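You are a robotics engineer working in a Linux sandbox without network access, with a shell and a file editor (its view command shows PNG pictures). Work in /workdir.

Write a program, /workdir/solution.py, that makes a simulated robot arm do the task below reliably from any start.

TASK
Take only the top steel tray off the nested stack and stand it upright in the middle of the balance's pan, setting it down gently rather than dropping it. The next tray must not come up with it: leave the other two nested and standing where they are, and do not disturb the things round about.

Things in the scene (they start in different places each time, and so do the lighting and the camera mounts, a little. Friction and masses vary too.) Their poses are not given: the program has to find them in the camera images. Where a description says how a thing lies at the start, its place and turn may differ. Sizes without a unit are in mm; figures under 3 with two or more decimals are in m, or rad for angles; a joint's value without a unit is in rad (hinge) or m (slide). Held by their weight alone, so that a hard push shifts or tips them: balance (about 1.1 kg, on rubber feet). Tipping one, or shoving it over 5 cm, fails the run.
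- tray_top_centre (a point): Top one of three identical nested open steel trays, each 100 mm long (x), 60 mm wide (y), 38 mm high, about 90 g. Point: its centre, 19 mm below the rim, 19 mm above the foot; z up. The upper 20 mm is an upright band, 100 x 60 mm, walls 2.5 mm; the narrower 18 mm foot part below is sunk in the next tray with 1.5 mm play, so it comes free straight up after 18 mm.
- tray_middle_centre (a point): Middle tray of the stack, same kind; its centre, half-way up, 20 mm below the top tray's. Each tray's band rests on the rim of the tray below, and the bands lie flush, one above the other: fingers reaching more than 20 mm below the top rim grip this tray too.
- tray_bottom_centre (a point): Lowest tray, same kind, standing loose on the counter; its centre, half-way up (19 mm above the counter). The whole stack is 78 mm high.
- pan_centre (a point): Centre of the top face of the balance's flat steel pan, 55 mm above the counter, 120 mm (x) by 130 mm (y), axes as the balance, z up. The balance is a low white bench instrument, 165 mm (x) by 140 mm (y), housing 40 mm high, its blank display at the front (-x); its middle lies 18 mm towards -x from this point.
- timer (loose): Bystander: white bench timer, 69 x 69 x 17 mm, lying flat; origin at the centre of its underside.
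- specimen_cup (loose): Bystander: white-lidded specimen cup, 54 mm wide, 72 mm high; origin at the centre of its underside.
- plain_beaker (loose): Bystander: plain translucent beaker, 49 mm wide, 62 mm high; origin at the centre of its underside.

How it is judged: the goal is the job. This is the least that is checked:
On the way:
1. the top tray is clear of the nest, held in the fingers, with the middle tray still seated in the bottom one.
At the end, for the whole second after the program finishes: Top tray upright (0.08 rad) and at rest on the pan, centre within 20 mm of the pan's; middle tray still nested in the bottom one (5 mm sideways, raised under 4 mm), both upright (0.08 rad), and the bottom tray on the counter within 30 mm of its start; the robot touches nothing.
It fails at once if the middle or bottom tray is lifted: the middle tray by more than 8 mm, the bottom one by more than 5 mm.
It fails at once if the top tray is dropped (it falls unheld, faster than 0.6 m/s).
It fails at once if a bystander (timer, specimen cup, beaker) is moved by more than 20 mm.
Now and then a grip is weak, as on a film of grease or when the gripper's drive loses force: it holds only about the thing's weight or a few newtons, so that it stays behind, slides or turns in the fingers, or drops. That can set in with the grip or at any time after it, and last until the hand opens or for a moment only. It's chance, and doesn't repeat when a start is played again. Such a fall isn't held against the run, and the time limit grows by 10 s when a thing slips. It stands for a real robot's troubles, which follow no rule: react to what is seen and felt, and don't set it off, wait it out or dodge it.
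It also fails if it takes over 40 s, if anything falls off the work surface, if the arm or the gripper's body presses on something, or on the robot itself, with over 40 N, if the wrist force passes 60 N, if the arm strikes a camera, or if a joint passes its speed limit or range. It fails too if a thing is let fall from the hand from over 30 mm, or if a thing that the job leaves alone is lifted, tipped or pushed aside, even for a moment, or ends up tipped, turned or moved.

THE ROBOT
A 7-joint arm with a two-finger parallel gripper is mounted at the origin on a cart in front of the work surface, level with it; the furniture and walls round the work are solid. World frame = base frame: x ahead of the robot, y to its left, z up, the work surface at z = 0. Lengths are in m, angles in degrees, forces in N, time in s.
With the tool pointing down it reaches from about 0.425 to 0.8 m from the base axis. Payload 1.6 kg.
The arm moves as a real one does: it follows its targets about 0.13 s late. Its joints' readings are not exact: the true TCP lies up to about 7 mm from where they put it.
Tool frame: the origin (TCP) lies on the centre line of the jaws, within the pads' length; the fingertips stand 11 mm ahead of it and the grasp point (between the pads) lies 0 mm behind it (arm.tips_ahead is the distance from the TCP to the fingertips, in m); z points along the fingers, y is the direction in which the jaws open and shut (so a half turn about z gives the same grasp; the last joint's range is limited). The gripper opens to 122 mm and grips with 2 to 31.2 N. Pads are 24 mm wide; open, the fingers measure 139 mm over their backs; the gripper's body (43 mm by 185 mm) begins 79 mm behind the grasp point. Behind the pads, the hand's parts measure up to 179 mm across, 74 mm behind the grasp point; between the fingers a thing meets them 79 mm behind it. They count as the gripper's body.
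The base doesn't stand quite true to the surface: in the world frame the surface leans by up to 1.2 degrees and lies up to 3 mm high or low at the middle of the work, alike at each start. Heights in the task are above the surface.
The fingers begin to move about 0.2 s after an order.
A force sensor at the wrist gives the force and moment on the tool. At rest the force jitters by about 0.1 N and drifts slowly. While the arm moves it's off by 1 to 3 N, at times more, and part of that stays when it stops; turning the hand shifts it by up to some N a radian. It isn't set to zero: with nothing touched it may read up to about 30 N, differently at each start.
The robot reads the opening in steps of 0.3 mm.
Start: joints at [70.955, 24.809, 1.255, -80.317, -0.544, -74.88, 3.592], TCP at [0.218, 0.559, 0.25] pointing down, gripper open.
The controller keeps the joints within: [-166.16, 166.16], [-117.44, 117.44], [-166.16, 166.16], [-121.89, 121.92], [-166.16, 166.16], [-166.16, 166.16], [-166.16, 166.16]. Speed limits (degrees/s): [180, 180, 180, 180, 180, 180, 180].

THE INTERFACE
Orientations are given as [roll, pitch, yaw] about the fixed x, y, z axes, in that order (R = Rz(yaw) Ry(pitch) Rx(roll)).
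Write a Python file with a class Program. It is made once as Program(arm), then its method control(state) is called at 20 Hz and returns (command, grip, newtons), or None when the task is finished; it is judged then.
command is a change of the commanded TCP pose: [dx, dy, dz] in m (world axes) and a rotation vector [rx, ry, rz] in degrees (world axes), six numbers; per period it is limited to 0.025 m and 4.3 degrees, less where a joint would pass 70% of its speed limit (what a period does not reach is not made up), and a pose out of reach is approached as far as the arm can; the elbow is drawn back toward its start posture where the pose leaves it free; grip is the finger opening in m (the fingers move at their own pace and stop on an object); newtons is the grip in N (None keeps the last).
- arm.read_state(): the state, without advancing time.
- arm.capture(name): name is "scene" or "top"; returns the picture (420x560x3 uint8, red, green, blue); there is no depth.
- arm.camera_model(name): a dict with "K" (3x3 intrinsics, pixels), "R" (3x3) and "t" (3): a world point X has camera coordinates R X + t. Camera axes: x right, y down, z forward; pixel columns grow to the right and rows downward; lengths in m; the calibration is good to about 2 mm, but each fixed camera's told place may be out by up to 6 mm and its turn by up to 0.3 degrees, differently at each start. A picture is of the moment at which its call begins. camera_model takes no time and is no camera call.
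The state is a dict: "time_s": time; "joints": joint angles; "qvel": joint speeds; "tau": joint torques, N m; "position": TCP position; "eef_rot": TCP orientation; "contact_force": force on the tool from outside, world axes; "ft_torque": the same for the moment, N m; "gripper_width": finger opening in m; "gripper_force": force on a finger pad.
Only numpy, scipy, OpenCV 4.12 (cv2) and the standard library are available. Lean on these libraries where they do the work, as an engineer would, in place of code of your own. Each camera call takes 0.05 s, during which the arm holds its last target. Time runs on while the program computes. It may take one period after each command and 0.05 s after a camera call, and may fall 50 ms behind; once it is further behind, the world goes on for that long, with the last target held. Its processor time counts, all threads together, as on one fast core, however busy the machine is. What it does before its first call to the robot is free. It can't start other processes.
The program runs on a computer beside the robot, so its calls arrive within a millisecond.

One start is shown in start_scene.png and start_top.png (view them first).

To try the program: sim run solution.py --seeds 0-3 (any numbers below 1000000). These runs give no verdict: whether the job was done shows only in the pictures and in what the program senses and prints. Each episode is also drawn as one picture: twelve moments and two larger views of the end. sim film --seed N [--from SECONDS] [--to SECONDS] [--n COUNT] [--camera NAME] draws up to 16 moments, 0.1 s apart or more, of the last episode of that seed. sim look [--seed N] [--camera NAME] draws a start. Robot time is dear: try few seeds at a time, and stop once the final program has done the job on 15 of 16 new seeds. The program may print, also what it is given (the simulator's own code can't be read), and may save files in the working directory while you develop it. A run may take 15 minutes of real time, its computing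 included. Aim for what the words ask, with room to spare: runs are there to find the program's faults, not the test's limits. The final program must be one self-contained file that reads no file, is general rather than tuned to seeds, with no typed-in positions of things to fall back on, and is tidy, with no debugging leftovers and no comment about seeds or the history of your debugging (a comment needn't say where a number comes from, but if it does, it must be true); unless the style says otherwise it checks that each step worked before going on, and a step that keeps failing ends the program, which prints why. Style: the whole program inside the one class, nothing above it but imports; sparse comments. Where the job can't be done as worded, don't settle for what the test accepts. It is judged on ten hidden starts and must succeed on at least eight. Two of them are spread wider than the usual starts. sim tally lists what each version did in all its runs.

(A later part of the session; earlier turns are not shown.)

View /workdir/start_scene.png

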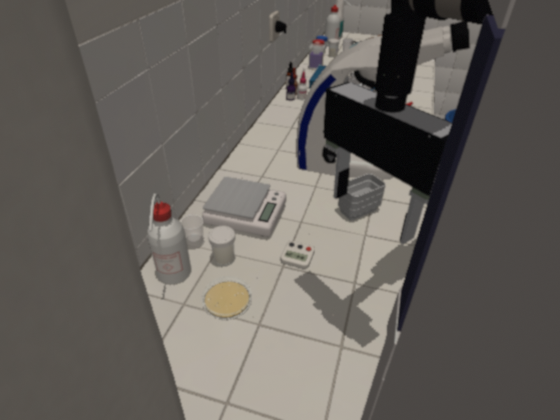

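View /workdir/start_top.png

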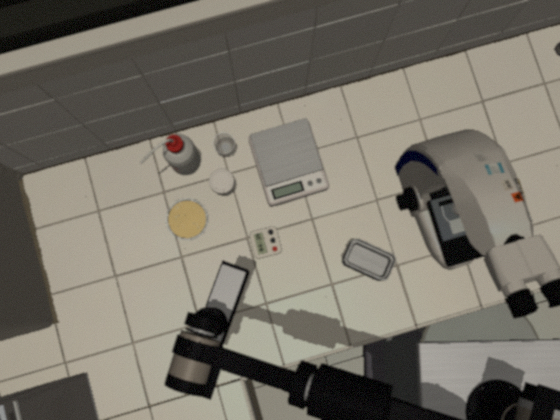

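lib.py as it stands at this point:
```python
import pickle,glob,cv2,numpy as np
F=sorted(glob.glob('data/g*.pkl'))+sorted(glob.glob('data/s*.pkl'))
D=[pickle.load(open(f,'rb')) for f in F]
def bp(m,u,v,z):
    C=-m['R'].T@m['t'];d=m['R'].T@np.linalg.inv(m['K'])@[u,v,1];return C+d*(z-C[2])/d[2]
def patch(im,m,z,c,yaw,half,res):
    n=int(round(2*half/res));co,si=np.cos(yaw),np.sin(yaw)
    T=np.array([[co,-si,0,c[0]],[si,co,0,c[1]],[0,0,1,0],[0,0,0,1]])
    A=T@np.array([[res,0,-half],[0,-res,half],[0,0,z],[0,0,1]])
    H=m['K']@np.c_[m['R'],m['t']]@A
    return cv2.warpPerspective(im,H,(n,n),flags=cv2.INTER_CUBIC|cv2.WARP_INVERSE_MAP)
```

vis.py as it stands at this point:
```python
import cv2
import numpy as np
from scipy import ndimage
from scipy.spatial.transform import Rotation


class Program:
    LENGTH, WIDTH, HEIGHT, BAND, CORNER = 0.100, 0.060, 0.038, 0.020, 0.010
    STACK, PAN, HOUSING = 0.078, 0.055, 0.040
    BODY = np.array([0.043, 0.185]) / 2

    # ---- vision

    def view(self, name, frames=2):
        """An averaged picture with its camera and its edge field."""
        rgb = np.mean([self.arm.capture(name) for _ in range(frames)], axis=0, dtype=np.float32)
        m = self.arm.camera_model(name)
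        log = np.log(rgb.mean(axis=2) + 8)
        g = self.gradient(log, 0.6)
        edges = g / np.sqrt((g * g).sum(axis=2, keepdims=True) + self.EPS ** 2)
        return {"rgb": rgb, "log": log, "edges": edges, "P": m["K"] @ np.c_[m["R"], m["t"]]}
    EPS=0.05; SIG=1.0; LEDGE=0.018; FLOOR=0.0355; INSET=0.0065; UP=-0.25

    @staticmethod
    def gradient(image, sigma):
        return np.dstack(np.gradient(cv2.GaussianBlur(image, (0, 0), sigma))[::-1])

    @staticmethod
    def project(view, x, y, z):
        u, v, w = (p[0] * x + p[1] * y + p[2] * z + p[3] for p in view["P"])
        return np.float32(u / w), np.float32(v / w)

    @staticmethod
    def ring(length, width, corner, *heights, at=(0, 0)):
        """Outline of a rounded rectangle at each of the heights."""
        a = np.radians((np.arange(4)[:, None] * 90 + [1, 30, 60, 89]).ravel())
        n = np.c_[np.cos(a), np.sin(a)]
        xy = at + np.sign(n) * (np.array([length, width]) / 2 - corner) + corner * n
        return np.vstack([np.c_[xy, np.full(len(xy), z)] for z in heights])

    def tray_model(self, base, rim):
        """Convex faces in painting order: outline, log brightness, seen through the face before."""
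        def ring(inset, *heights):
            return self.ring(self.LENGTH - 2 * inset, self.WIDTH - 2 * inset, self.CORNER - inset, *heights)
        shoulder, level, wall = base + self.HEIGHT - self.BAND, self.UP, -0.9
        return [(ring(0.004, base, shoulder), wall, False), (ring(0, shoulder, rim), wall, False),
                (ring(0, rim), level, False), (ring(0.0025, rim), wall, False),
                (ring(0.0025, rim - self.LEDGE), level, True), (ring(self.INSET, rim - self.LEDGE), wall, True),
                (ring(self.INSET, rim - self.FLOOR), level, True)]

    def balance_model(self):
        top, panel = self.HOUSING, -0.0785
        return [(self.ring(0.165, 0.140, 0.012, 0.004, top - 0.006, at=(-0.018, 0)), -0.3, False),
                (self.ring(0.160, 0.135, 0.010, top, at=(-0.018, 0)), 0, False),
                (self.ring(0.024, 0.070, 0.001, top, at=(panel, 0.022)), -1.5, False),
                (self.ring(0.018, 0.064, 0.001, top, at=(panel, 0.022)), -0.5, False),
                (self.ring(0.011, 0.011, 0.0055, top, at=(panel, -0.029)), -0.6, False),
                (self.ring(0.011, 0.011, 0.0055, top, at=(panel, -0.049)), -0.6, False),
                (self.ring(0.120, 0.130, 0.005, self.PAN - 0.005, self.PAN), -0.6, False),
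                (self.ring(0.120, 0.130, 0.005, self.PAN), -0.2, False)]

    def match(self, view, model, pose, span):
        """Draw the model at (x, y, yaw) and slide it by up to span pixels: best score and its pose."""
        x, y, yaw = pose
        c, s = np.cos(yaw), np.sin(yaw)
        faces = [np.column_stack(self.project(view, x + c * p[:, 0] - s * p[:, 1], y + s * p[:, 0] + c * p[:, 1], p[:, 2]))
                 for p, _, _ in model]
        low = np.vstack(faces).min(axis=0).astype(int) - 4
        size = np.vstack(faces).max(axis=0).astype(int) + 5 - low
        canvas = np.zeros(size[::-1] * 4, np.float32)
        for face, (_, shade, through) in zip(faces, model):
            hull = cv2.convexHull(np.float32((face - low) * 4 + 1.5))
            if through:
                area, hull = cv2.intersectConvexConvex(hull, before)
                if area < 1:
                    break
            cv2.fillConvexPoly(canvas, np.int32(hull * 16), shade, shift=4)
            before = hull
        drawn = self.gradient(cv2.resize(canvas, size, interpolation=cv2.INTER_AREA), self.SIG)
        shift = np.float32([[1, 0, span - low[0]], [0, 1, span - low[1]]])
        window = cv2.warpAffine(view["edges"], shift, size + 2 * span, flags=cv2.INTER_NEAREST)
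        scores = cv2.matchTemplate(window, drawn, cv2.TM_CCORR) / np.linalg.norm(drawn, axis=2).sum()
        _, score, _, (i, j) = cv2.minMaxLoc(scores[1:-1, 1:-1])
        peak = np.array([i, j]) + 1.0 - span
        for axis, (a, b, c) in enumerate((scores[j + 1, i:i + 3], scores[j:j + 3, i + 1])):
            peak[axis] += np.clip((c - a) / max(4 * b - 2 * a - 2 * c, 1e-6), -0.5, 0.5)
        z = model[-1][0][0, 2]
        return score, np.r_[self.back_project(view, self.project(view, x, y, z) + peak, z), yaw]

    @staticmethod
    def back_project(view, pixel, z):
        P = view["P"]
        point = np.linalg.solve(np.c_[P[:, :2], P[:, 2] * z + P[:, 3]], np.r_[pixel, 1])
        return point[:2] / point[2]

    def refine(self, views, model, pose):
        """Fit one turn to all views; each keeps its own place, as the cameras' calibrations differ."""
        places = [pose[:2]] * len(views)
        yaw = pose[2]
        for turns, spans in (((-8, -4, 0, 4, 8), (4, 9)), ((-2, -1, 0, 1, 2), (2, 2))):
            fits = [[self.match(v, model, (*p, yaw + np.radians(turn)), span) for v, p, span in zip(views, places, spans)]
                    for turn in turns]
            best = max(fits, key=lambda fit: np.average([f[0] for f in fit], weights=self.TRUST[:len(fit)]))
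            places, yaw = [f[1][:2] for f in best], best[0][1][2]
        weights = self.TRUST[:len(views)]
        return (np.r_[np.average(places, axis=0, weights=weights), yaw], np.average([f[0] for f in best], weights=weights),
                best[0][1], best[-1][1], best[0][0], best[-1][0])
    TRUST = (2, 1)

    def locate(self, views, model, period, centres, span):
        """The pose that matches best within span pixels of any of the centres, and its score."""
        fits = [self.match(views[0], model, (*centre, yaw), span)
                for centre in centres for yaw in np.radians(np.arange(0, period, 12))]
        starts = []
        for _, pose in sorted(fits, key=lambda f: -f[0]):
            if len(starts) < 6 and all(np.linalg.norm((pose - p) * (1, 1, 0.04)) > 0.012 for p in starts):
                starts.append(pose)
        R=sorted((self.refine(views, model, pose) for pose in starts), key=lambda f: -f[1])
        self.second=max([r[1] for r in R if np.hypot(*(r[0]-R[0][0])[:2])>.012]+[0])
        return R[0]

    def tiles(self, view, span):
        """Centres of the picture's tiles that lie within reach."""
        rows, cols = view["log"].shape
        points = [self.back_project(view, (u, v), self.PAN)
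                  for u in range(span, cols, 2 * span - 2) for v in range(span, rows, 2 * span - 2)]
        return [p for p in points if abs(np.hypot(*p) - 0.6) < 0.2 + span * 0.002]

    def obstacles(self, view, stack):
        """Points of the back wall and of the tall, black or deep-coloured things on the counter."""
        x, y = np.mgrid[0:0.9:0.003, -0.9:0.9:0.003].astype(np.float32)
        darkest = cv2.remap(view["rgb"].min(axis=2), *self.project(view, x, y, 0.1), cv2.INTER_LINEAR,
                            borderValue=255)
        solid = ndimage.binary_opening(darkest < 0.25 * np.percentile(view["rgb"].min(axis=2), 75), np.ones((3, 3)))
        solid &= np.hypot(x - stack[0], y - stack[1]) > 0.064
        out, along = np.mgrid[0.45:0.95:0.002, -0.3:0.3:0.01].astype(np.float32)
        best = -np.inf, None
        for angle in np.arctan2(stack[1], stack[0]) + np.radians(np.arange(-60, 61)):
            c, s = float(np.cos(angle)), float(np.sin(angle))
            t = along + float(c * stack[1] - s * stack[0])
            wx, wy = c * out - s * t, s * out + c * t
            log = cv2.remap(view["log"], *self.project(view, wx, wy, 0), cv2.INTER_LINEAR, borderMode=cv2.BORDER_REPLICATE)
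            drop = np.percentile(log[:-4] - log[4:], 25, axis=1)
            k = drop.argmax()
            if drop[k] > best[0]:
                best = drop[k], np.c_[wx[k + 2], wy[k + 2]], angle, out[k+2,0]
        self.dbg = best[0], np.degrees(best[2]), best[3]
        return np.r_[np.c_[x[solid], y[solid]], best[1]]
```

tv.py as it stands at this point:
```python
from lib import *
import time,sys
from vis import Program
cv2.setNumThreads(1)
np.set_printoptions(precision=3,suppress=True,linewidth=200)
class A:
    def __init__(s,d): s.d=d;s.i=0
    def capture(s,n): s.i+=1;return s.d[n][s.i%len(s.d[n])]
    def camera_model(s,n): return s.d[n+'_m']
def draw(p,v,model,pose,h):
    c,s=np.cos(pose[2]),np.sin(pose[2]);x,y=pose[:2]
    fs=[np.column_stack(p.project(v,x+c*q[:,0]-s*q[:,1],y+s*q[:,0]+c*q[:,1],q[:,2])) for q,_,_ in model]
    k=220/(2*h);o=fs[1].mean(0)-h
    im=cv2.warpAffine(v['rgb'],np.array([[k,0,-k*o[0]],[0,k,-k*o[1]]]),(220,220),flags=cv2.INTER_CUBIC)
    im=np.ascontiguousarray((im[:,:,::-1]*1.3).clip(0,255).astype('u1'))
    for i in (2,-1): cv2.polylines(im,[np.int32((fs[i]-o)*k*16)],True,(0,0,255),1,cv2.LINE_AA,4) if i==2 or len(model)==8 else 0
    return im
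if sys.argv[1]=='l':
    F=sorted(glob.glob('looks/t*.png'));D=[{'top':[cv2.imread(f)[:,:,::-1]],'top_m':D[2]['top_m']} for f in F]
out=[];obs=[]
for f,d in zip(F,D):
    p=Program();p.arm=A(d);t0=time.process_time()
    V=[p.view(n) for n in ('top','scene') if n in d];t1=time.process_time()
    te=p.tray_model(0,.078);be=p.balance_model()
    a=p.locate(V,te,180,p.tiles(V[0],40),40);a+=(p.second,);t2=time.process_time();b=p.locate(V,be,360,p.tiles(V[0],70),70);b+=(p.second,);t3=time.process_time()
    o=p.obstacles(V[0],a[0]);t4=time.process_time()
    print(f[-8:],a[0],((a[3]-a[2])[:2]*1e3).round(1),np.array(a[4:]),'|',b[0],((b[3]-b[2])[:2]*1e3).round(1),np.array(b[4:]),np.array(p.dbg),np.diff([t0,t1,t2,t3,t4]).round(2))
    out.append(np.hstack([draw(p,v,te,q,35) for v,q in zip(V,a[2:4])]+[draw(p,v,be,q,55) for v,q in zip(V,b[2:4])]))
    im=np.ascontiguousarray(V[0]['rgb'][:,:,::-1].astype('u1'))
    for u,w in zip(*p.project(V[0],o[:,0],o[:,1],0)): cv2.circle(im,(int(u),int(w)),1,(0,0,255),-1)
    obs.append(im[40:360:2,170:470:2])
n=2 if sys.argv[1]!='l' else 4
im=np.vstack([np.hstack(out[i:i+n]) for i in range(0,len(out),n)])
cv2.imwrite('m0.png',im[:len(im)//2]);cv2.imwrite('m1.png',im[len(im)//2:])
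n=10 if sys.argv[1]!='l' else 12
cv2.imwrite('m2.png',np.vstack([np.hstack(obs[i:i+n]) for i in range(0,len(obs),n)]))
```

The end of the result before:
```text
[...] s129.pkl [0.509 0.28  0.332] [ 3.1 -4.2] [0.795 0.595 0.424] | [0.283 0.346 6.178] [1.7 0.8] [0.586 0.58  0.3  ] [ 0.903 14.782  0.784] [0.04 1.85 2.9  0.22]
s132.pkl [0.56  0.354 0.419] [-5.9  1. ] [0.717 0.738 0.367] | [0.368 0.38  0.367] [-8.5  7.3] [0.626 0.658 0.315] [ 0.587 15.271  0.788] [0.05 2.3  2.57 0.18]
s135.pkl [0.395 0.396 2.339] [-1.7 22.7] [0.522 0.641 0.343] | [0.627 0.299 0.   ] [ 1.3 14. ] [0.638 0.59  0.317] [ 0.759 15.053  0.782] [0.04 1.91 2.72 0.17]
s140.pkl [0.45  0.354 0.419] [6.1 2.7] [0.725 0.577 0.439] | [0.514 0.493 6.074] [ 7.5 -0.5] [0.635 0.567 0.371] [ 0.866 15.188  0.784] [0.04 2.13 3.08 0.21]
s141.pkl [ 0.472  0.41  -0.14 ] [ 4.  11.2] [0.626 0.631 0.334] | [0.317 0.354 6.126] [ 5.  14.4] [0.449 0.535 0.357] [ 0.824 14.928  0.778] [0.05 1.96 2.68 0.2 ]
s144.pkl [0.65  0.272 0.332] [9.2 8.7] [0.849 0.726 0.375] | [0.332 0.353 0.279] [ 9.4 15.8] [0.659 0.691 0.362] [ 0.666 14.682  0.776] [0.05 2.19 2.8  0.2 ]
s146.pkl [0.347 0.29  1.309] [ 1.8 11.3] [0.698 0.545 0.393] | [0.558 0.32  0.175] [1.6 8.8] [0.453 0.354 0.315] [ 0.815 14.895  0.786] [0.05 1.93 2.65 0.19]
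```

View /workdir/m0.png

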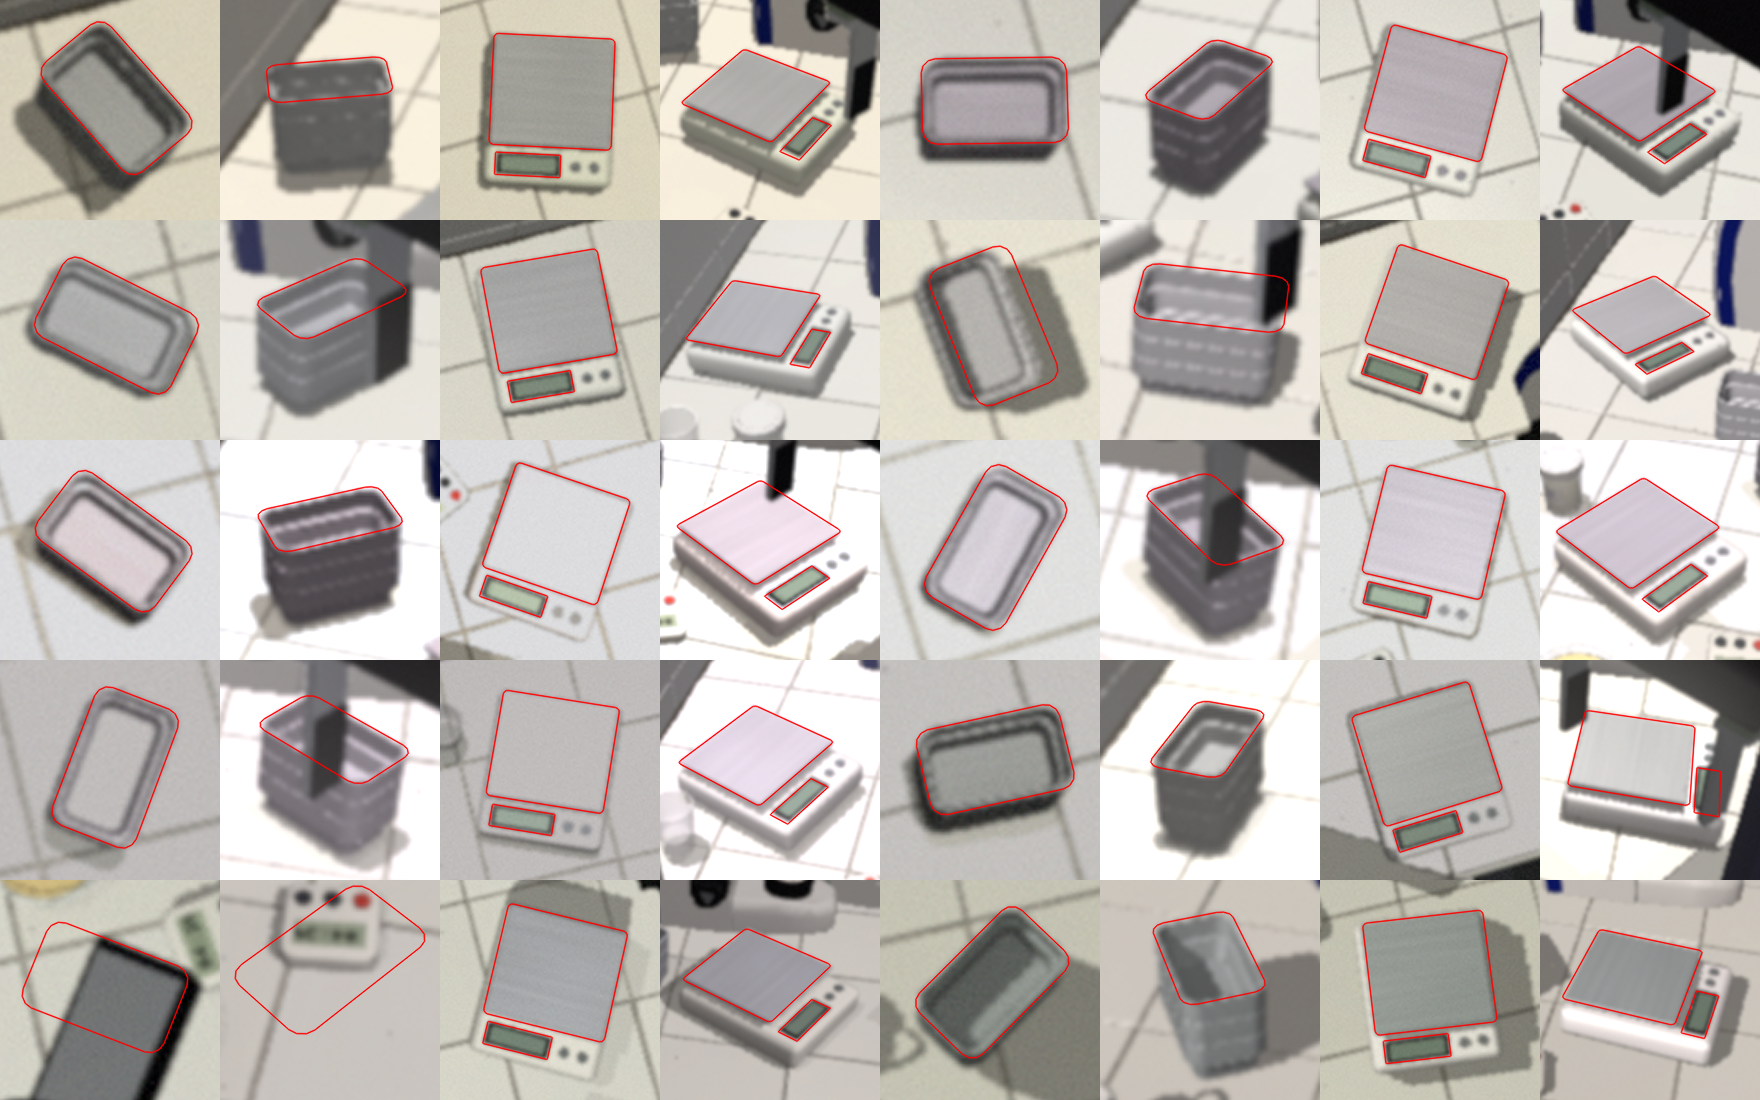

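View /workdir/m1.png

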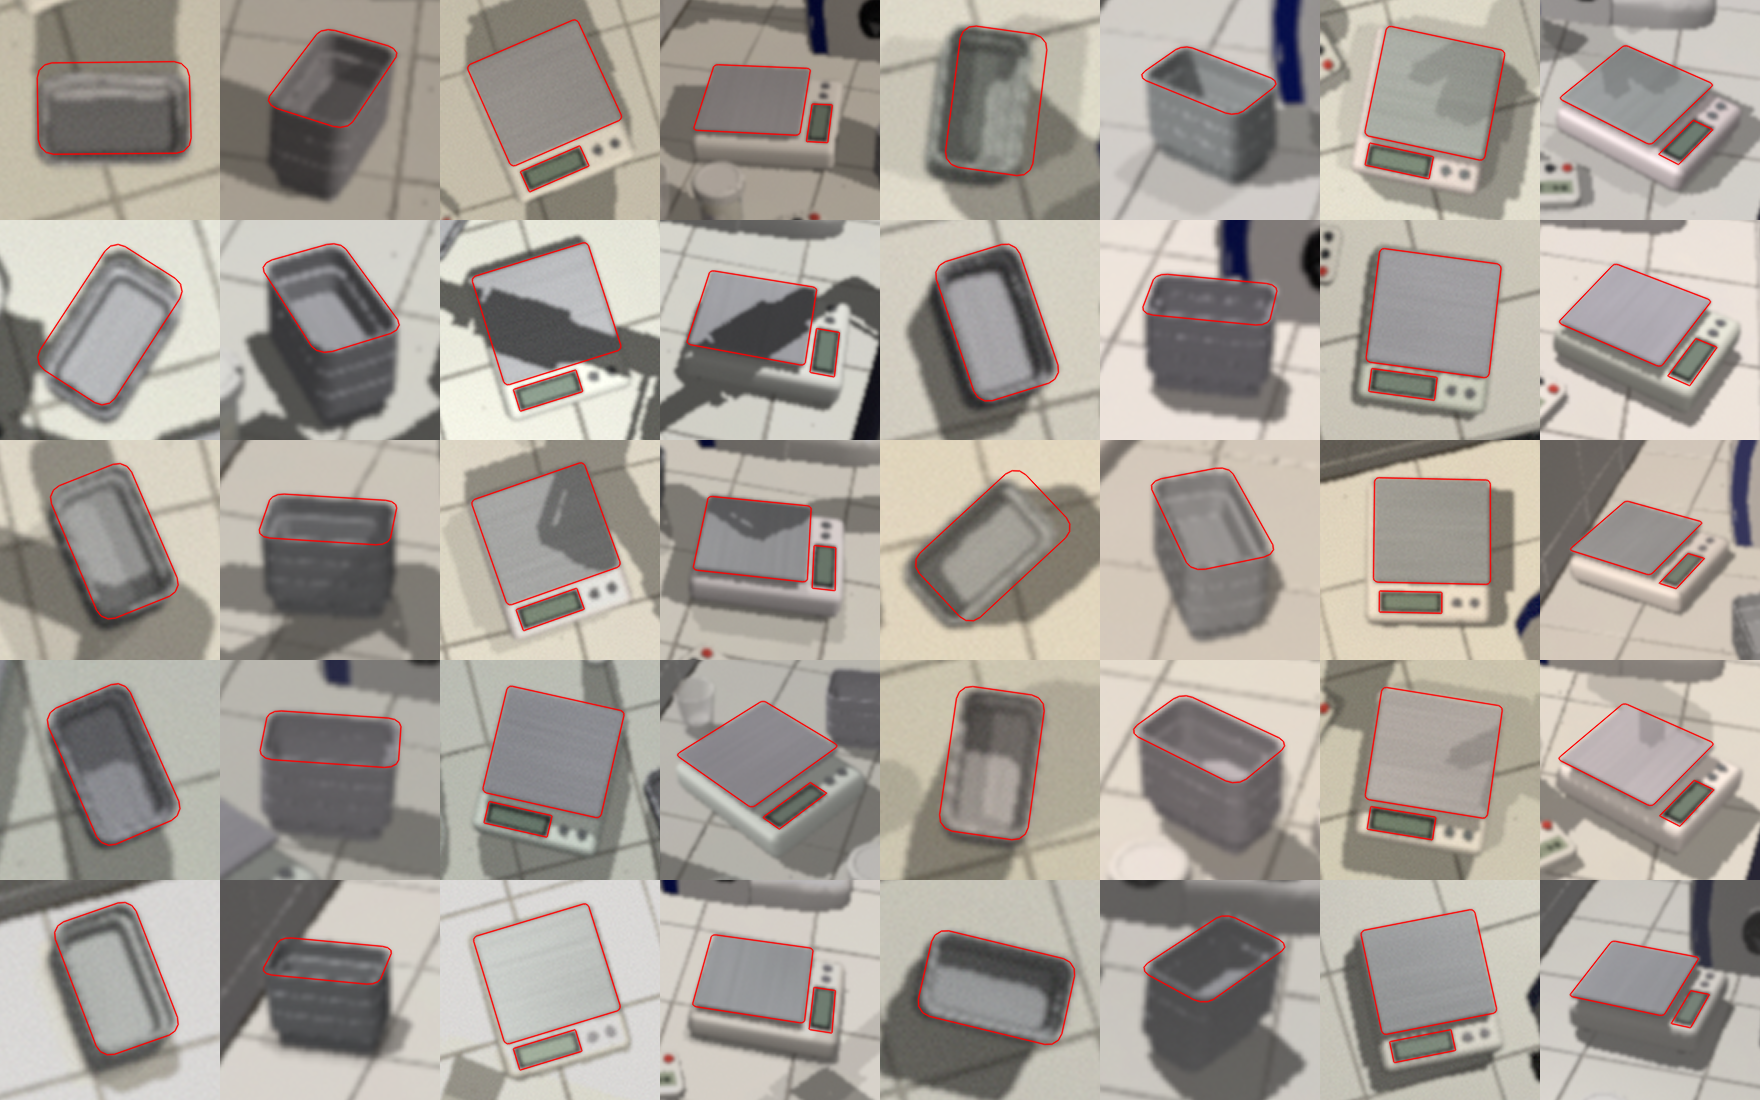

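```bash
cd /workdir; python3 - <<'E'
s=open('vis.py').read()
a=s.index('    def view(');b=s.index('    @staticmethod\n    def gradient')
s=s[:a]+'''    def look(self):
        """Both cameras' averaged pictures and edge fields, at half and at full size."""
        small, full = [], []
        for name in self.names:
            rgb = np.mean([self.arm.capture(name) for _ in range(2)], axis=0, dtype=np.float32)
            m = self.arm.camera_model(name)
            P = m["K"] @ np.c_[m["R"], m["t"] + m["R"] @ self.camera_shift[name]]
            log = np.log(rgb.mean(axis=2) + 8)
            for views, image, scale in ((small, cv2.pyrDown(log), 0.5), (full, log, 1)):
                g = self.gradient(image, 0.5)
                edges = g / np.sqrt((g * g).sum(axis=2, keepdims=True) + self.EPS ** 2)
                views.append({"name": name, "rgb": rgb, "log": image, "edges": edges, "P": P * [[scale], [scale], [1]]})
        return small, full
    EPS=0.05; SIG=1.0; LEDGE=0.018; FLOOR=0.0355; INSET=0.0065; UP=-0.25
    names=("top","scene")

'''+s[b:]
a=s.index('    def match(');b=s.index('    def obstacles')
s=s[:a]+'''    def match(self, view, model, pose, offsets):
        """Draw the model at (x, y, yaw); return its match, up to 1, at each of a grid of shifts."""
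        x, y, yaw = pose
        c, s = np.cos(yaw), np.sin(yaw)
        p = np.vstack([face[0] for face in model])
        pixels = np.column_stack(self.project(view, x + c * p[:, 0] - s * p[:, 1], y + s * p[:, 0] + c * p[:, 1], p[:, 2]))
        low = pixels.min(axis=0).astype(int) - 3
        size = pixels.max(axis=0).astype(int) + 5 - low
        canvas = np.zeros(size[::-1] * 4, np.float32)
        corners = np.split(np.float32((pixels - low) * 4 + 1.5), np.cumsum([len(face[0]) for face in model]))
        for face, (_, shade, through) in zip(corners, model):
            hull = cv2.convexHull(face)
            if through:
                area, hull = cv2.intersectConvexConvex(hull, before)
                if area < 1:
                    break
            cv2.fillConvexPoly(canvas, np.int32(hull * 16), shade, shift=4)
            before = hull
        drawn = self.gradient(cv2.resize(canvas, size, interpolation=cv2.INTER_AREA), self.SIG)
        z = p[-1, 2]
        slide = np.dstack(self.project(view, x + offsets[0], y + offsets[1], z)) - self.project(view, x, y, z)
        first = np.floor(slide.min(axis=(0, 1))).astype(int) - 2
        span = slide.max(axis=(0, 1)).astype(int) + 3 - first
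        window = cv2.warpAffine(view["edges"], np.c_[np.eye(2), -low - first], size + span, flags=cv2.INTER_NEAREST)
        scores = cv2.matchTemplate(window, drawn, cv2.TM_CCORR) / cv2.magnitude(*cv2.split(drawn)).sum()
        return cv2.remap(scores, np.float32(slide - first), None, cv2.INTER_CUBIC)

    def fit(self, views, model, pose, extent, step, slack):
        """Best score and pose within extent; the second camera may disagree by slack."""
        offsets = np.mgrid[-extent:extent + step / 2:step, -extent:extent + step / 2:step]
        total = self.match(views[0], model, pose, offsets)
        for view in views[1:]:
            total = (total + ndimage.maximum_filter(self.match(view, model, pose, offsets), 1 + 2 * round(slack / step))) / 2
        i, j = np.unravel_index(total.argmax(), total.shape)
        return total[i, j], pose + np.r_[offsets[:, i, j], 0]

    def locate(self, sight, model, period, centres, extent, slack):
        """Search the squares round the centres at all turns, coarse to fine."""
        small, full = sight
        def by_score(fit):
            return -fit[0]
        fits = [self.fit(small, model, np.r_[centre, yaw], extent, 0.004, slack)
                for centre in centres for yaw in np.radians(np.arange(0, period, 15))]
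        fits = sorted(fits, key=by_score)[:6]
        self.c=[f[0] for f in fits]
        for keep, turns, extent in ((2, (-5, 0, 5), 0.012), (1, (-4, -2, 0, 2, 4), 0.008), (1, (-1, 0, 1), 0.008)):
            fits = [min((self.fit(full, model, pose + (0, 0, np.radians(turn)), extent + slack, 0.001, slack) for turn in turns),
                        key=by_score) for _, pose in fits]
            fits = sorted(fits, key=by_score)[:keep]
        return fits[0]

    def tiles(self, views, extent):
        """Centres of the squares that cover what is both within reach and in view."""
        x, y = np.mgrid[0:0.9:2 * extent, -0.9:0.9:2 * extent]
        good = abs(np.hypot(x, y) - 0.6) < 0.2 + extent
        for view in views:
            u, v = self.project(view, x, y, 0)
            good &= (u > 0) & (u < view["log"].shape[1]) & (v > 0) & (v < view["log"].shape[0])
        return np.c_[x[good], y[good]]

'''+s[b:]
open('vis.py','w').write(s)
s=open('tv.py').read()
a=s.index("    p=Program()");b=s.index("    im=np.ascontiguousarray(V[0]")
s=s[:a]+'''    p=Program();p.arm=A(d);t0=time.process_time();p.names=[n for n in ('top','scene') if n in d];p.camera_shift={n:np.zeros(3) for n in p.names}
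    S=p.look();V=S[1];te=p.tray_model(0,.078);be=p.balance_model();t1=time.process_time()
    b=p.locate(S,be,360,p.tiles(V,.11),.11,.016);cb=p.c
    bs=[p.fit([v],be,b[1],e,.001,0) for v,e in zip(V,(.004,.02))];t2=time.process_time()
    gap=bs[-1][1]-bs[0][1]
    p.camera_shift={'top':-gap/3,'scene':gap*2/3};S=p.look();V=S[1]
    a=p.locate(S,te,180,p.tiles(V,.08),.08,.003);t3=time.process_time()
    ts=[p.fit([v],te,a[1],.005,.001,0) for v in V]
    o=p.obstacles(V[0],a[1]);t4=time.process_time()
    print(f[-8:],a[1],round(a[0],2),np.array(p.c)[[0,2,5]].round(2),((ts[-1][1]-ts[0][1])[:2]*1e3).round(),'|',b[1],round(b[0],2),np.array(cb)[[0,2,5]].round(2),gap[:2]*1e3,np.array(p.dbg),np.diff([t0,t1,t2,t3,t4]).round(2),len(p.tiles(V,.11)),len(p.tiles(V,.08)))
    out.append(np.hstack([draw(p,v,te,a[1],35) for v in V]+[draw(p,v,be,b[1]+gap/3,55) for v in V]))
'''+s[b:]
open('tv.py','w').write(s)
E
OMP_NUM_THREADS=1 python3 tv.py d
```

View /workdir/m0.png

View /workdir/m1.png

View /workdir/m2.png

```text
_936.pkl [0.647 0.269 0.681] 0.75 [0.78 0.62 0.51] [ 0. -4.] | [ 0.453  0.357 -0.052] 0.65 [0.46 0.38 0.33] [4. 3.] [ 0.801 14.576  0.782] [0.09 3.77 2.55 0.24] 14 25
_937.pkl [0.575 0.322 1.571] 0.85 [0.82 0.66 0.47] [ 3. -6.] | [0.389 0.317 6.021] 0.72 [0.55 0.34 0.31] [ 0. 12.] [ 0.848 15.249  0.786] [0.07 3.89 2.62 0.25] 14 25
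_933.pkl [0.412 0.291 1.1  ] 0.71 [0.68 0.55 0.4 ] [1. 3.] | [0.615 0.359 0.192] 0.69 [0.54 0.4  0.3 ] [-12.   3.] [ 0.674 15.234  0.784] [0.07 3.37 2.45 0.25] 12 23
_938.pkl [0.386 0.369 0.332] 0.53 [0.51 0.43 0.37] [1. 6.] | [0.61  0.287 5.917] 0.7 [0.39 0.34 0.32] [-15.  16.] [ 0.935 14.71   0.786] [0.06 4.08 2.58 0.24] 13 25
_969.pkl [0.541 0.355 0.908] 0.85 [0.78 0.57 0.44] [ 1. -3.] | [0.343 0.385 5.917] 0.69 [0.54 0.32 0.29] [6. 3.] [ 0.837 15.273  0.786] [0.06 3.65 2.64 0.25] 12 23
_966.pkl [0.355 0.305 2.601] 0.7 [0.61 0.54 0.45] [ 1. -2.] | [0.461 0.483 6.021] 0.72 [0.62 0.33 0.3 ] [5. 0.] [ 0.934 14.668  0.778] [0.07 3.69 2.59 0.24] 12 23
_972.pkl [0.347 0.3   2.793] 0.69 [0.7  0.62 0.46] [-1.  0.] | [ 0.537  0.458 -0.14 ] 0.68 [0.42 0.31 0.3 ] [5. 5.] [ 0.733 14.845  0.788] [0.07 4.22 2.71 0.3 ] 14 25
_975.pkl [0.595 0.327 1.78 ] 0.85 [0.84 0.67 0.45] [ 0. -6.] | [0.283 0.338 0.262] 0.6 [0.52 0.31 0.28] [-11.  14.] [ 0.903 14.792  0.786] [0.07 3.72 2.74 0.26] 13 25
s106.pkl [0.502 0.31  2.95 ] 0.52 [0.47 0.46 0.41] [4. 0.] | [0.339 0.286 6.039] 0.66 [0.52 0.34 0.31] [5. 5.] [ 0.41  14.697  0.78 ] [0.07 3.51 2.47 0.25] 12 23
s110.pkl [0.503 0.408 2.409] 0.54 [0.52 0.47 0.41] [ 1. -6.] | [0.332 0.355 0.157] 0.49 [0.38 0.32 0.28] [ 7. 10.] [ 0.858 15.047  0.778] [0.07 3.41 2.41 0.24] 12 23
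s111.pkl [0.336 0.347 1.553] 0.51 [0.53 0.45 0.44] [-6.  1.] | [0.523 0.369 0.384] 0.58 [0.4  0.36 0.33] [-4.  6.] [ 0.321 14.923  0.78 ] [0.06 3.71 2.68 0.27] 12 23
s123.pkl [ 0.553  0.285 -0.14 ] 0.54 [0.6  0.54 0.48] [3. 5.] | [0.323 0.339 6.109] 0.59 [0.41 0.34 0.32] [-9. -1.] [ 0.83  15.265  0.79 ] [0.07 4.4  2.54 0.23] 14 25
s128.pkl [0.43  0.473 2.548] 0.59 [0.67 0.52 0.44] [-7. -7.] | [0.312 0.361 0.279] 0.6 [0.41 0.35 0.31] [-5. 12.] [ 0.648 14.726  0.782] [0.06 4.56 3.09 0.25] 14 25
s129.pkl [0.509 0.281 0.332] 0.68 [0.74 0.61 0.43] [ 1. -6.] | [ 0.282  0.346 -0.105] 0.6 [0.42 0.37 0.35] [2. 1.] [ 0.959 14.901  0.784] [0.08 3.82 2.52 0.25] 12 23
s132.pkl [0.559 0.355 0.419] 0.69 [0.67 0.65 0.5 ] [ 3. -6.] | [0.372 0.378 0.367] 0.65 [0.44 0.39 0.35] [-9.  8.] [ 0.547 15.418  0.786] [0.07 4.34 2.74 0.24] 14 25
s135.pkl [0.396 0.394 2.339] 0.53 [0.53 0.45 0.42] [0. 6.] | [0.627 0.295 0.017] 0.63 [0.46 0.36 0.31] [ 0. 13.] [ 0.744 14.855  0.782] [0.06 4.14 2.67 0.24] 14 25
s140.pkl [0.451 0.353 0.401] 0.66 [0.69 0.54 0.42] [-2.  5.] | [0.51  0.492 6.056] 0.62 [0.47 0.34 0.31] [ 8. -1.] [ 0.847 15.05   0.786] [0.06 3.38 2.29 0.23] 12 23
s141.pkl [ 0.476  0.402 -0.157] 0.38 [0.58 0.45 0.41] [ 2. -7.] | [0.286 0.372 6.109] 0.28 [0.34 0.32 0.3 ] [16. -6.] [ 0.834 15.182  0.784] [0.06 3.17 2.28 0.26] 12 23
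s144.pkl [0.65  0.274 0.332] 0.74 [0.73 0.58 0.44] [-1. -6.] | [0.329 0.347 0.262] 0.69 [0.6  0.38 0.32] [ 9. 17.] [ 0.754 14.857  0.78 ] [0.06 3.77 2.66 0.24] 13 25
s146.pkl [0.353 0.286 1.292] 0.38 [0.58 0.51 0.41] [5. 5.] | [0.525 0.326 0.192] 0.28 [0.38 0.36 0.35] [18. -2.] [ 0.863 15.014  0.792] [0.06 3.96 2.42 0.23] 13 24
```

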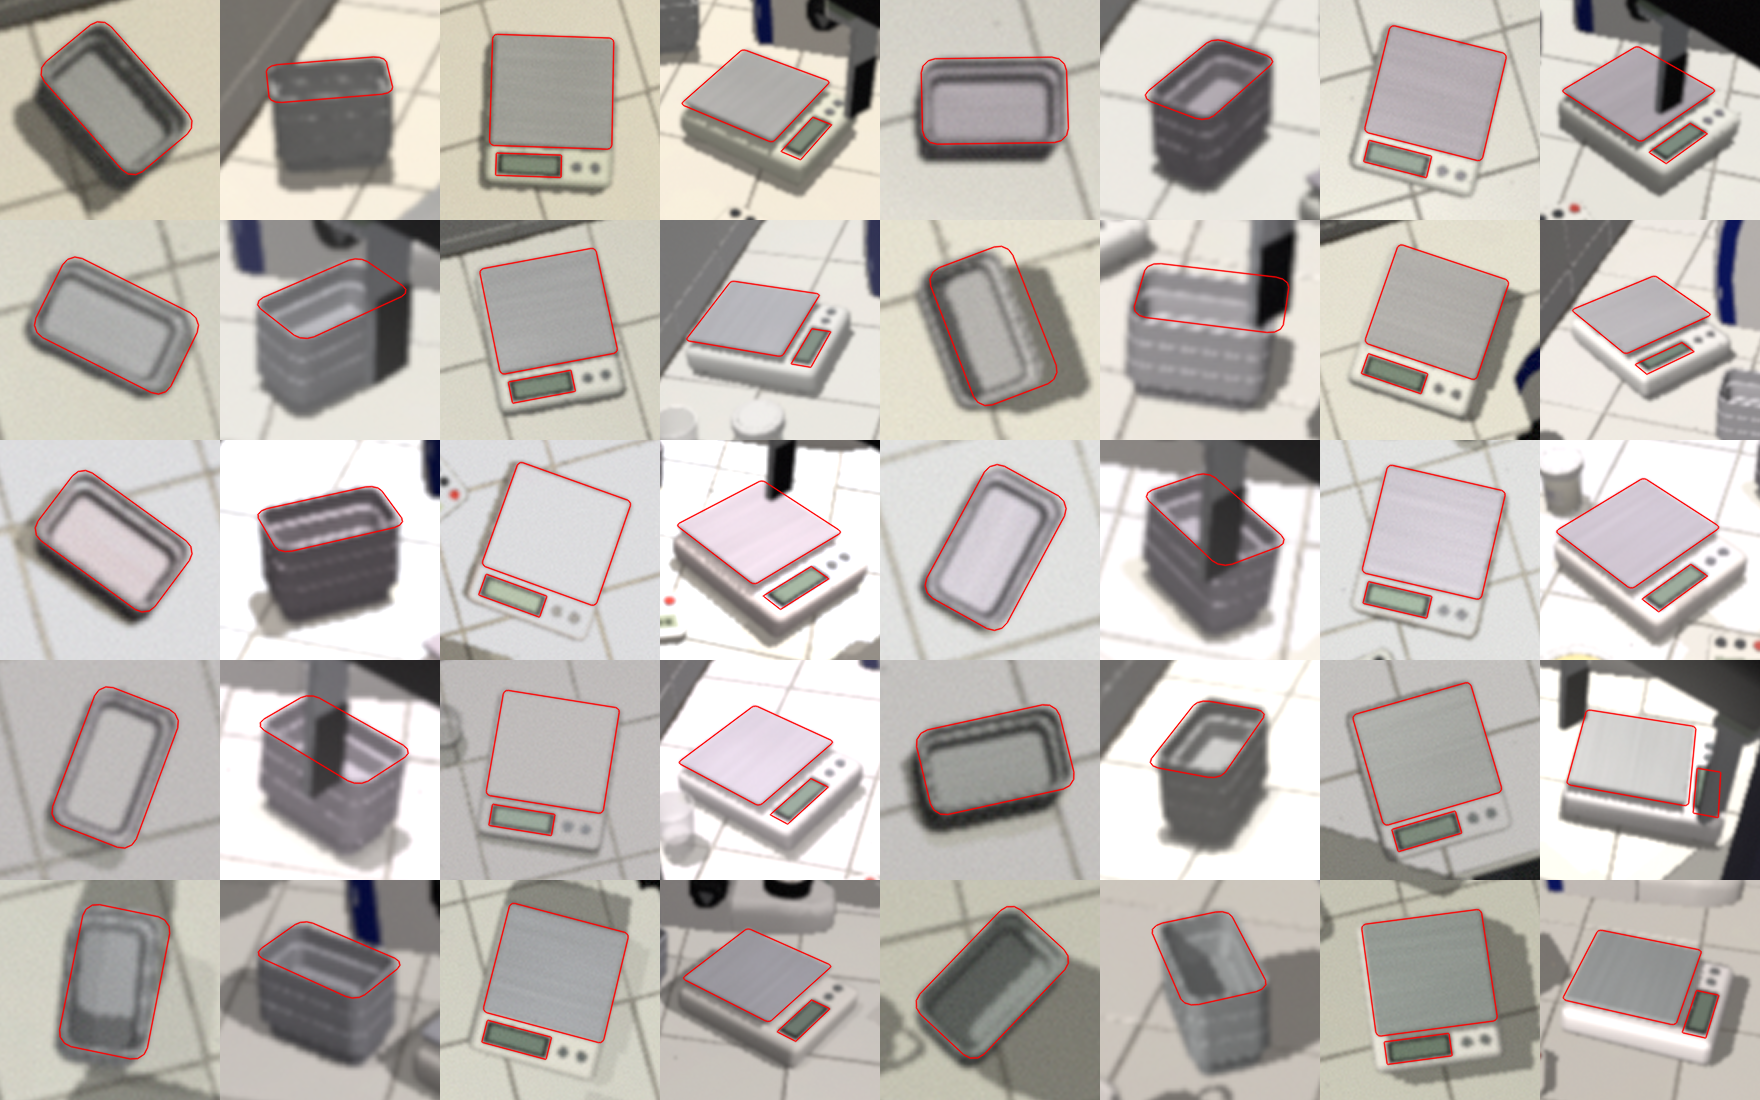

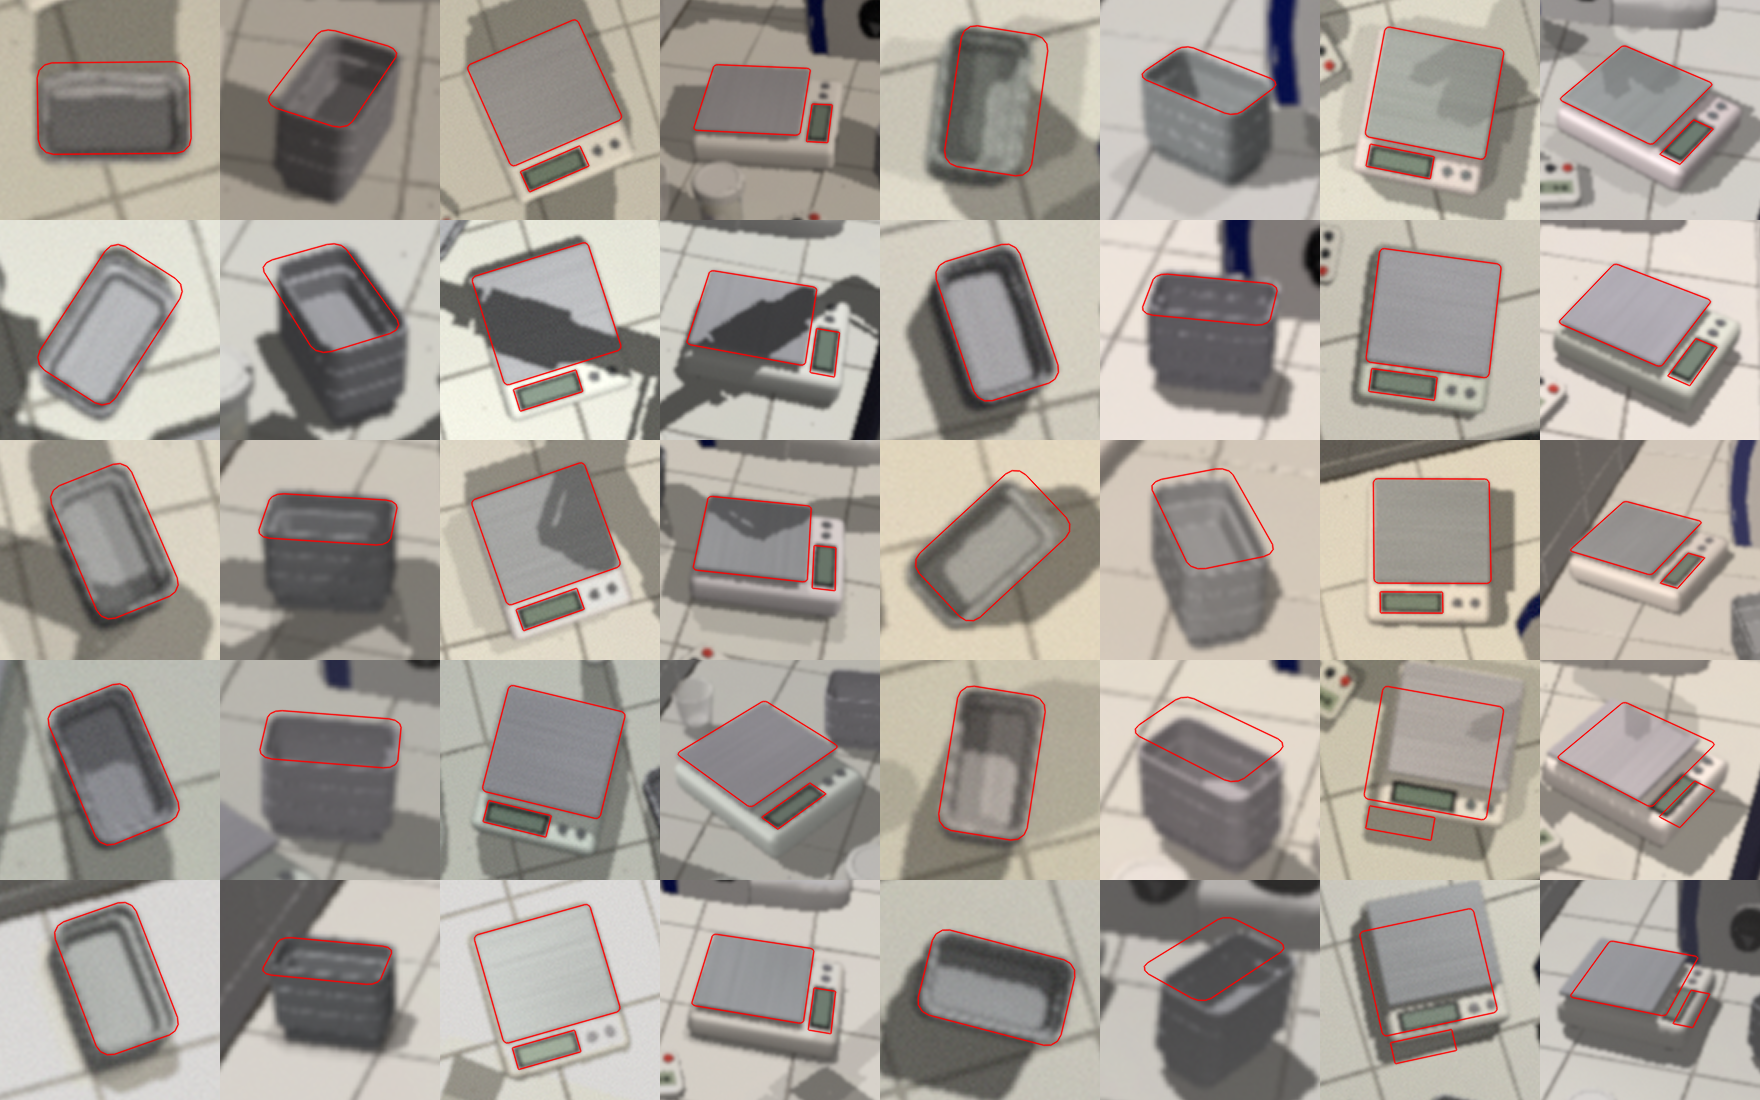

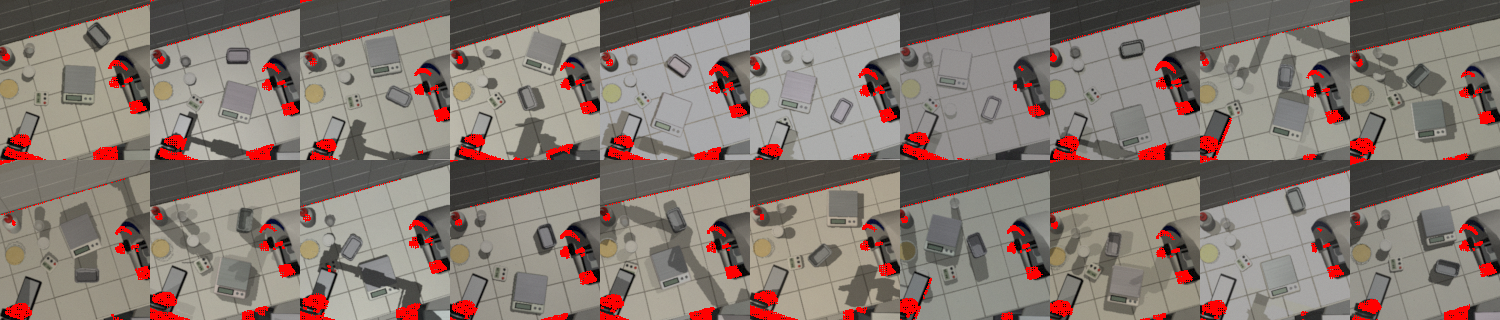

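```bash
cd /workdir; cat > pr.py <<'E'
from lib import *
from vis import Program
import cProfile,pstats,time
cv2.setNumThreads(1)
class A:
    def __init__(s,d): s.d=d;s.i=0
    def capture(s,n): s.i+=1;return s.d[n][s.i%len(s.d[n])]
    def camera_model(s,n): return s.d[n+'_m']
p=Program();p.arm=A(D[9]);p.camera_shift={n:np.zeros(3) for n in p.names}
S=p.look();te=p.tray_model(0,.078)
cProfile.run("p.locate(S,te,180,p.tiles(S[1],.08),.08,.003)",'o.prof');pstats.Stats('o.prof').sort_stats('tottime').print_stats(14)
print(p.tiles(S[1],.08))
E
OMP_NUM_THREADS=1 python3 pr.py | cut -c1-150
cat > tt.py <<'E'
import time,numpy as np,cv2
class Program:
    def __init__(s,arm): s.a=arm
    def control(s,st):
        bench(s.a); return None
def bench(a=None):
    w=np.random.rand(200,200,2).astype('f4');t0=time.process_time()
    for i in range(100): cv2.matchTemplate(w,w[:60,:60].copy(),cv2.TM_CCORR)
    for i in range(30000): np.c_[1,2]
    print(time.process_time()-t0, a and a.read_state()['time_s'],cv2.getNumThreads())
if __name__=='__main__': bench()
E
python3 tt.py; sim run tt.py --seeds 0
```

```text
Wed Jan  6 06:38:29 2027    o.prof

         186144 function calls in 2.279 seconds

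   Ordered by: internal time
   List reduced from 107 to 14 due to restriction <14>

   ncalls  tottime  percall  cumtime  percall filename:lineno(function)
      614    0.990    0.002    0.990    0.002 {matchTemplate}
      614    0.226    0.000    2.109    0.003 /workdir/vis.py:68(match)
     3070    0.142    0.000    0.142    0.000 {method 'reduce' of 'numpy.ufunc' objects}
     7376    0.080    0.000    0.080    0.000 /workdir/vis.py:36(<genexpr>)
      614    0.067    0.000    0.067    0.000 {warpAffine}
     4232    0.065    0.000    0.065    0.000 {fillConvexPoly}
      614    0.049    0.000    0.049    0.000 {remap}
     1842    0.034    0.000    0.034    0.000 {intersectConvexConvex}
     1844    0.033    0.000    0.113    0.000 /workdir/vis.py:34(project)
      614    0.026    0.000    0.026    0.000 {GaussianBlur}
     4298    0.026    0.000    0.026    0.000 {convexHull}
      307    0.026    0.000    2.264    0.007 /workdir/vis.py:95(fit)


[[ 0.16  0.38]
 [ 0.16  0.54]
 [ 0.16  0.7 ]
 [ 0.32 -0.1 ]
 [ 0.32  0.06]
 [ 0.32  0.22]
 [ 0.32  0.38]
 [ 0.32  0.54]
 [ 0.32  0.7 ]
 [ 0.48 -0.1 ]
 [ 0.48  0.06]
 [ 0.48  0.22]
 [ 0.48  0.38]
 [ 0.48  0.54]
 [ 0.48  0.7 ]
 [ 0.64 -0.1 ]
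 [ 0.64  0.06]
 [ 0.64  0.22]
 [ 0.64  0.38]
 [ 0.64  0.54]
 [ 0.8  -0.1 ]
 [ 0.8   0.06]
 [ 0.8   0.22]]
0.9996229539999999 None 4
seed 0: ran (1.62 s, 0.33 s of it while the program computed)
  peaks (forces smoothed over 0.04 s; joint_speed as a share of its limit): {'wrist_N': 2.49, 'joint_speed': 0.02}
  printed:
    1.0924380939999998 0.325 1
1 run
```

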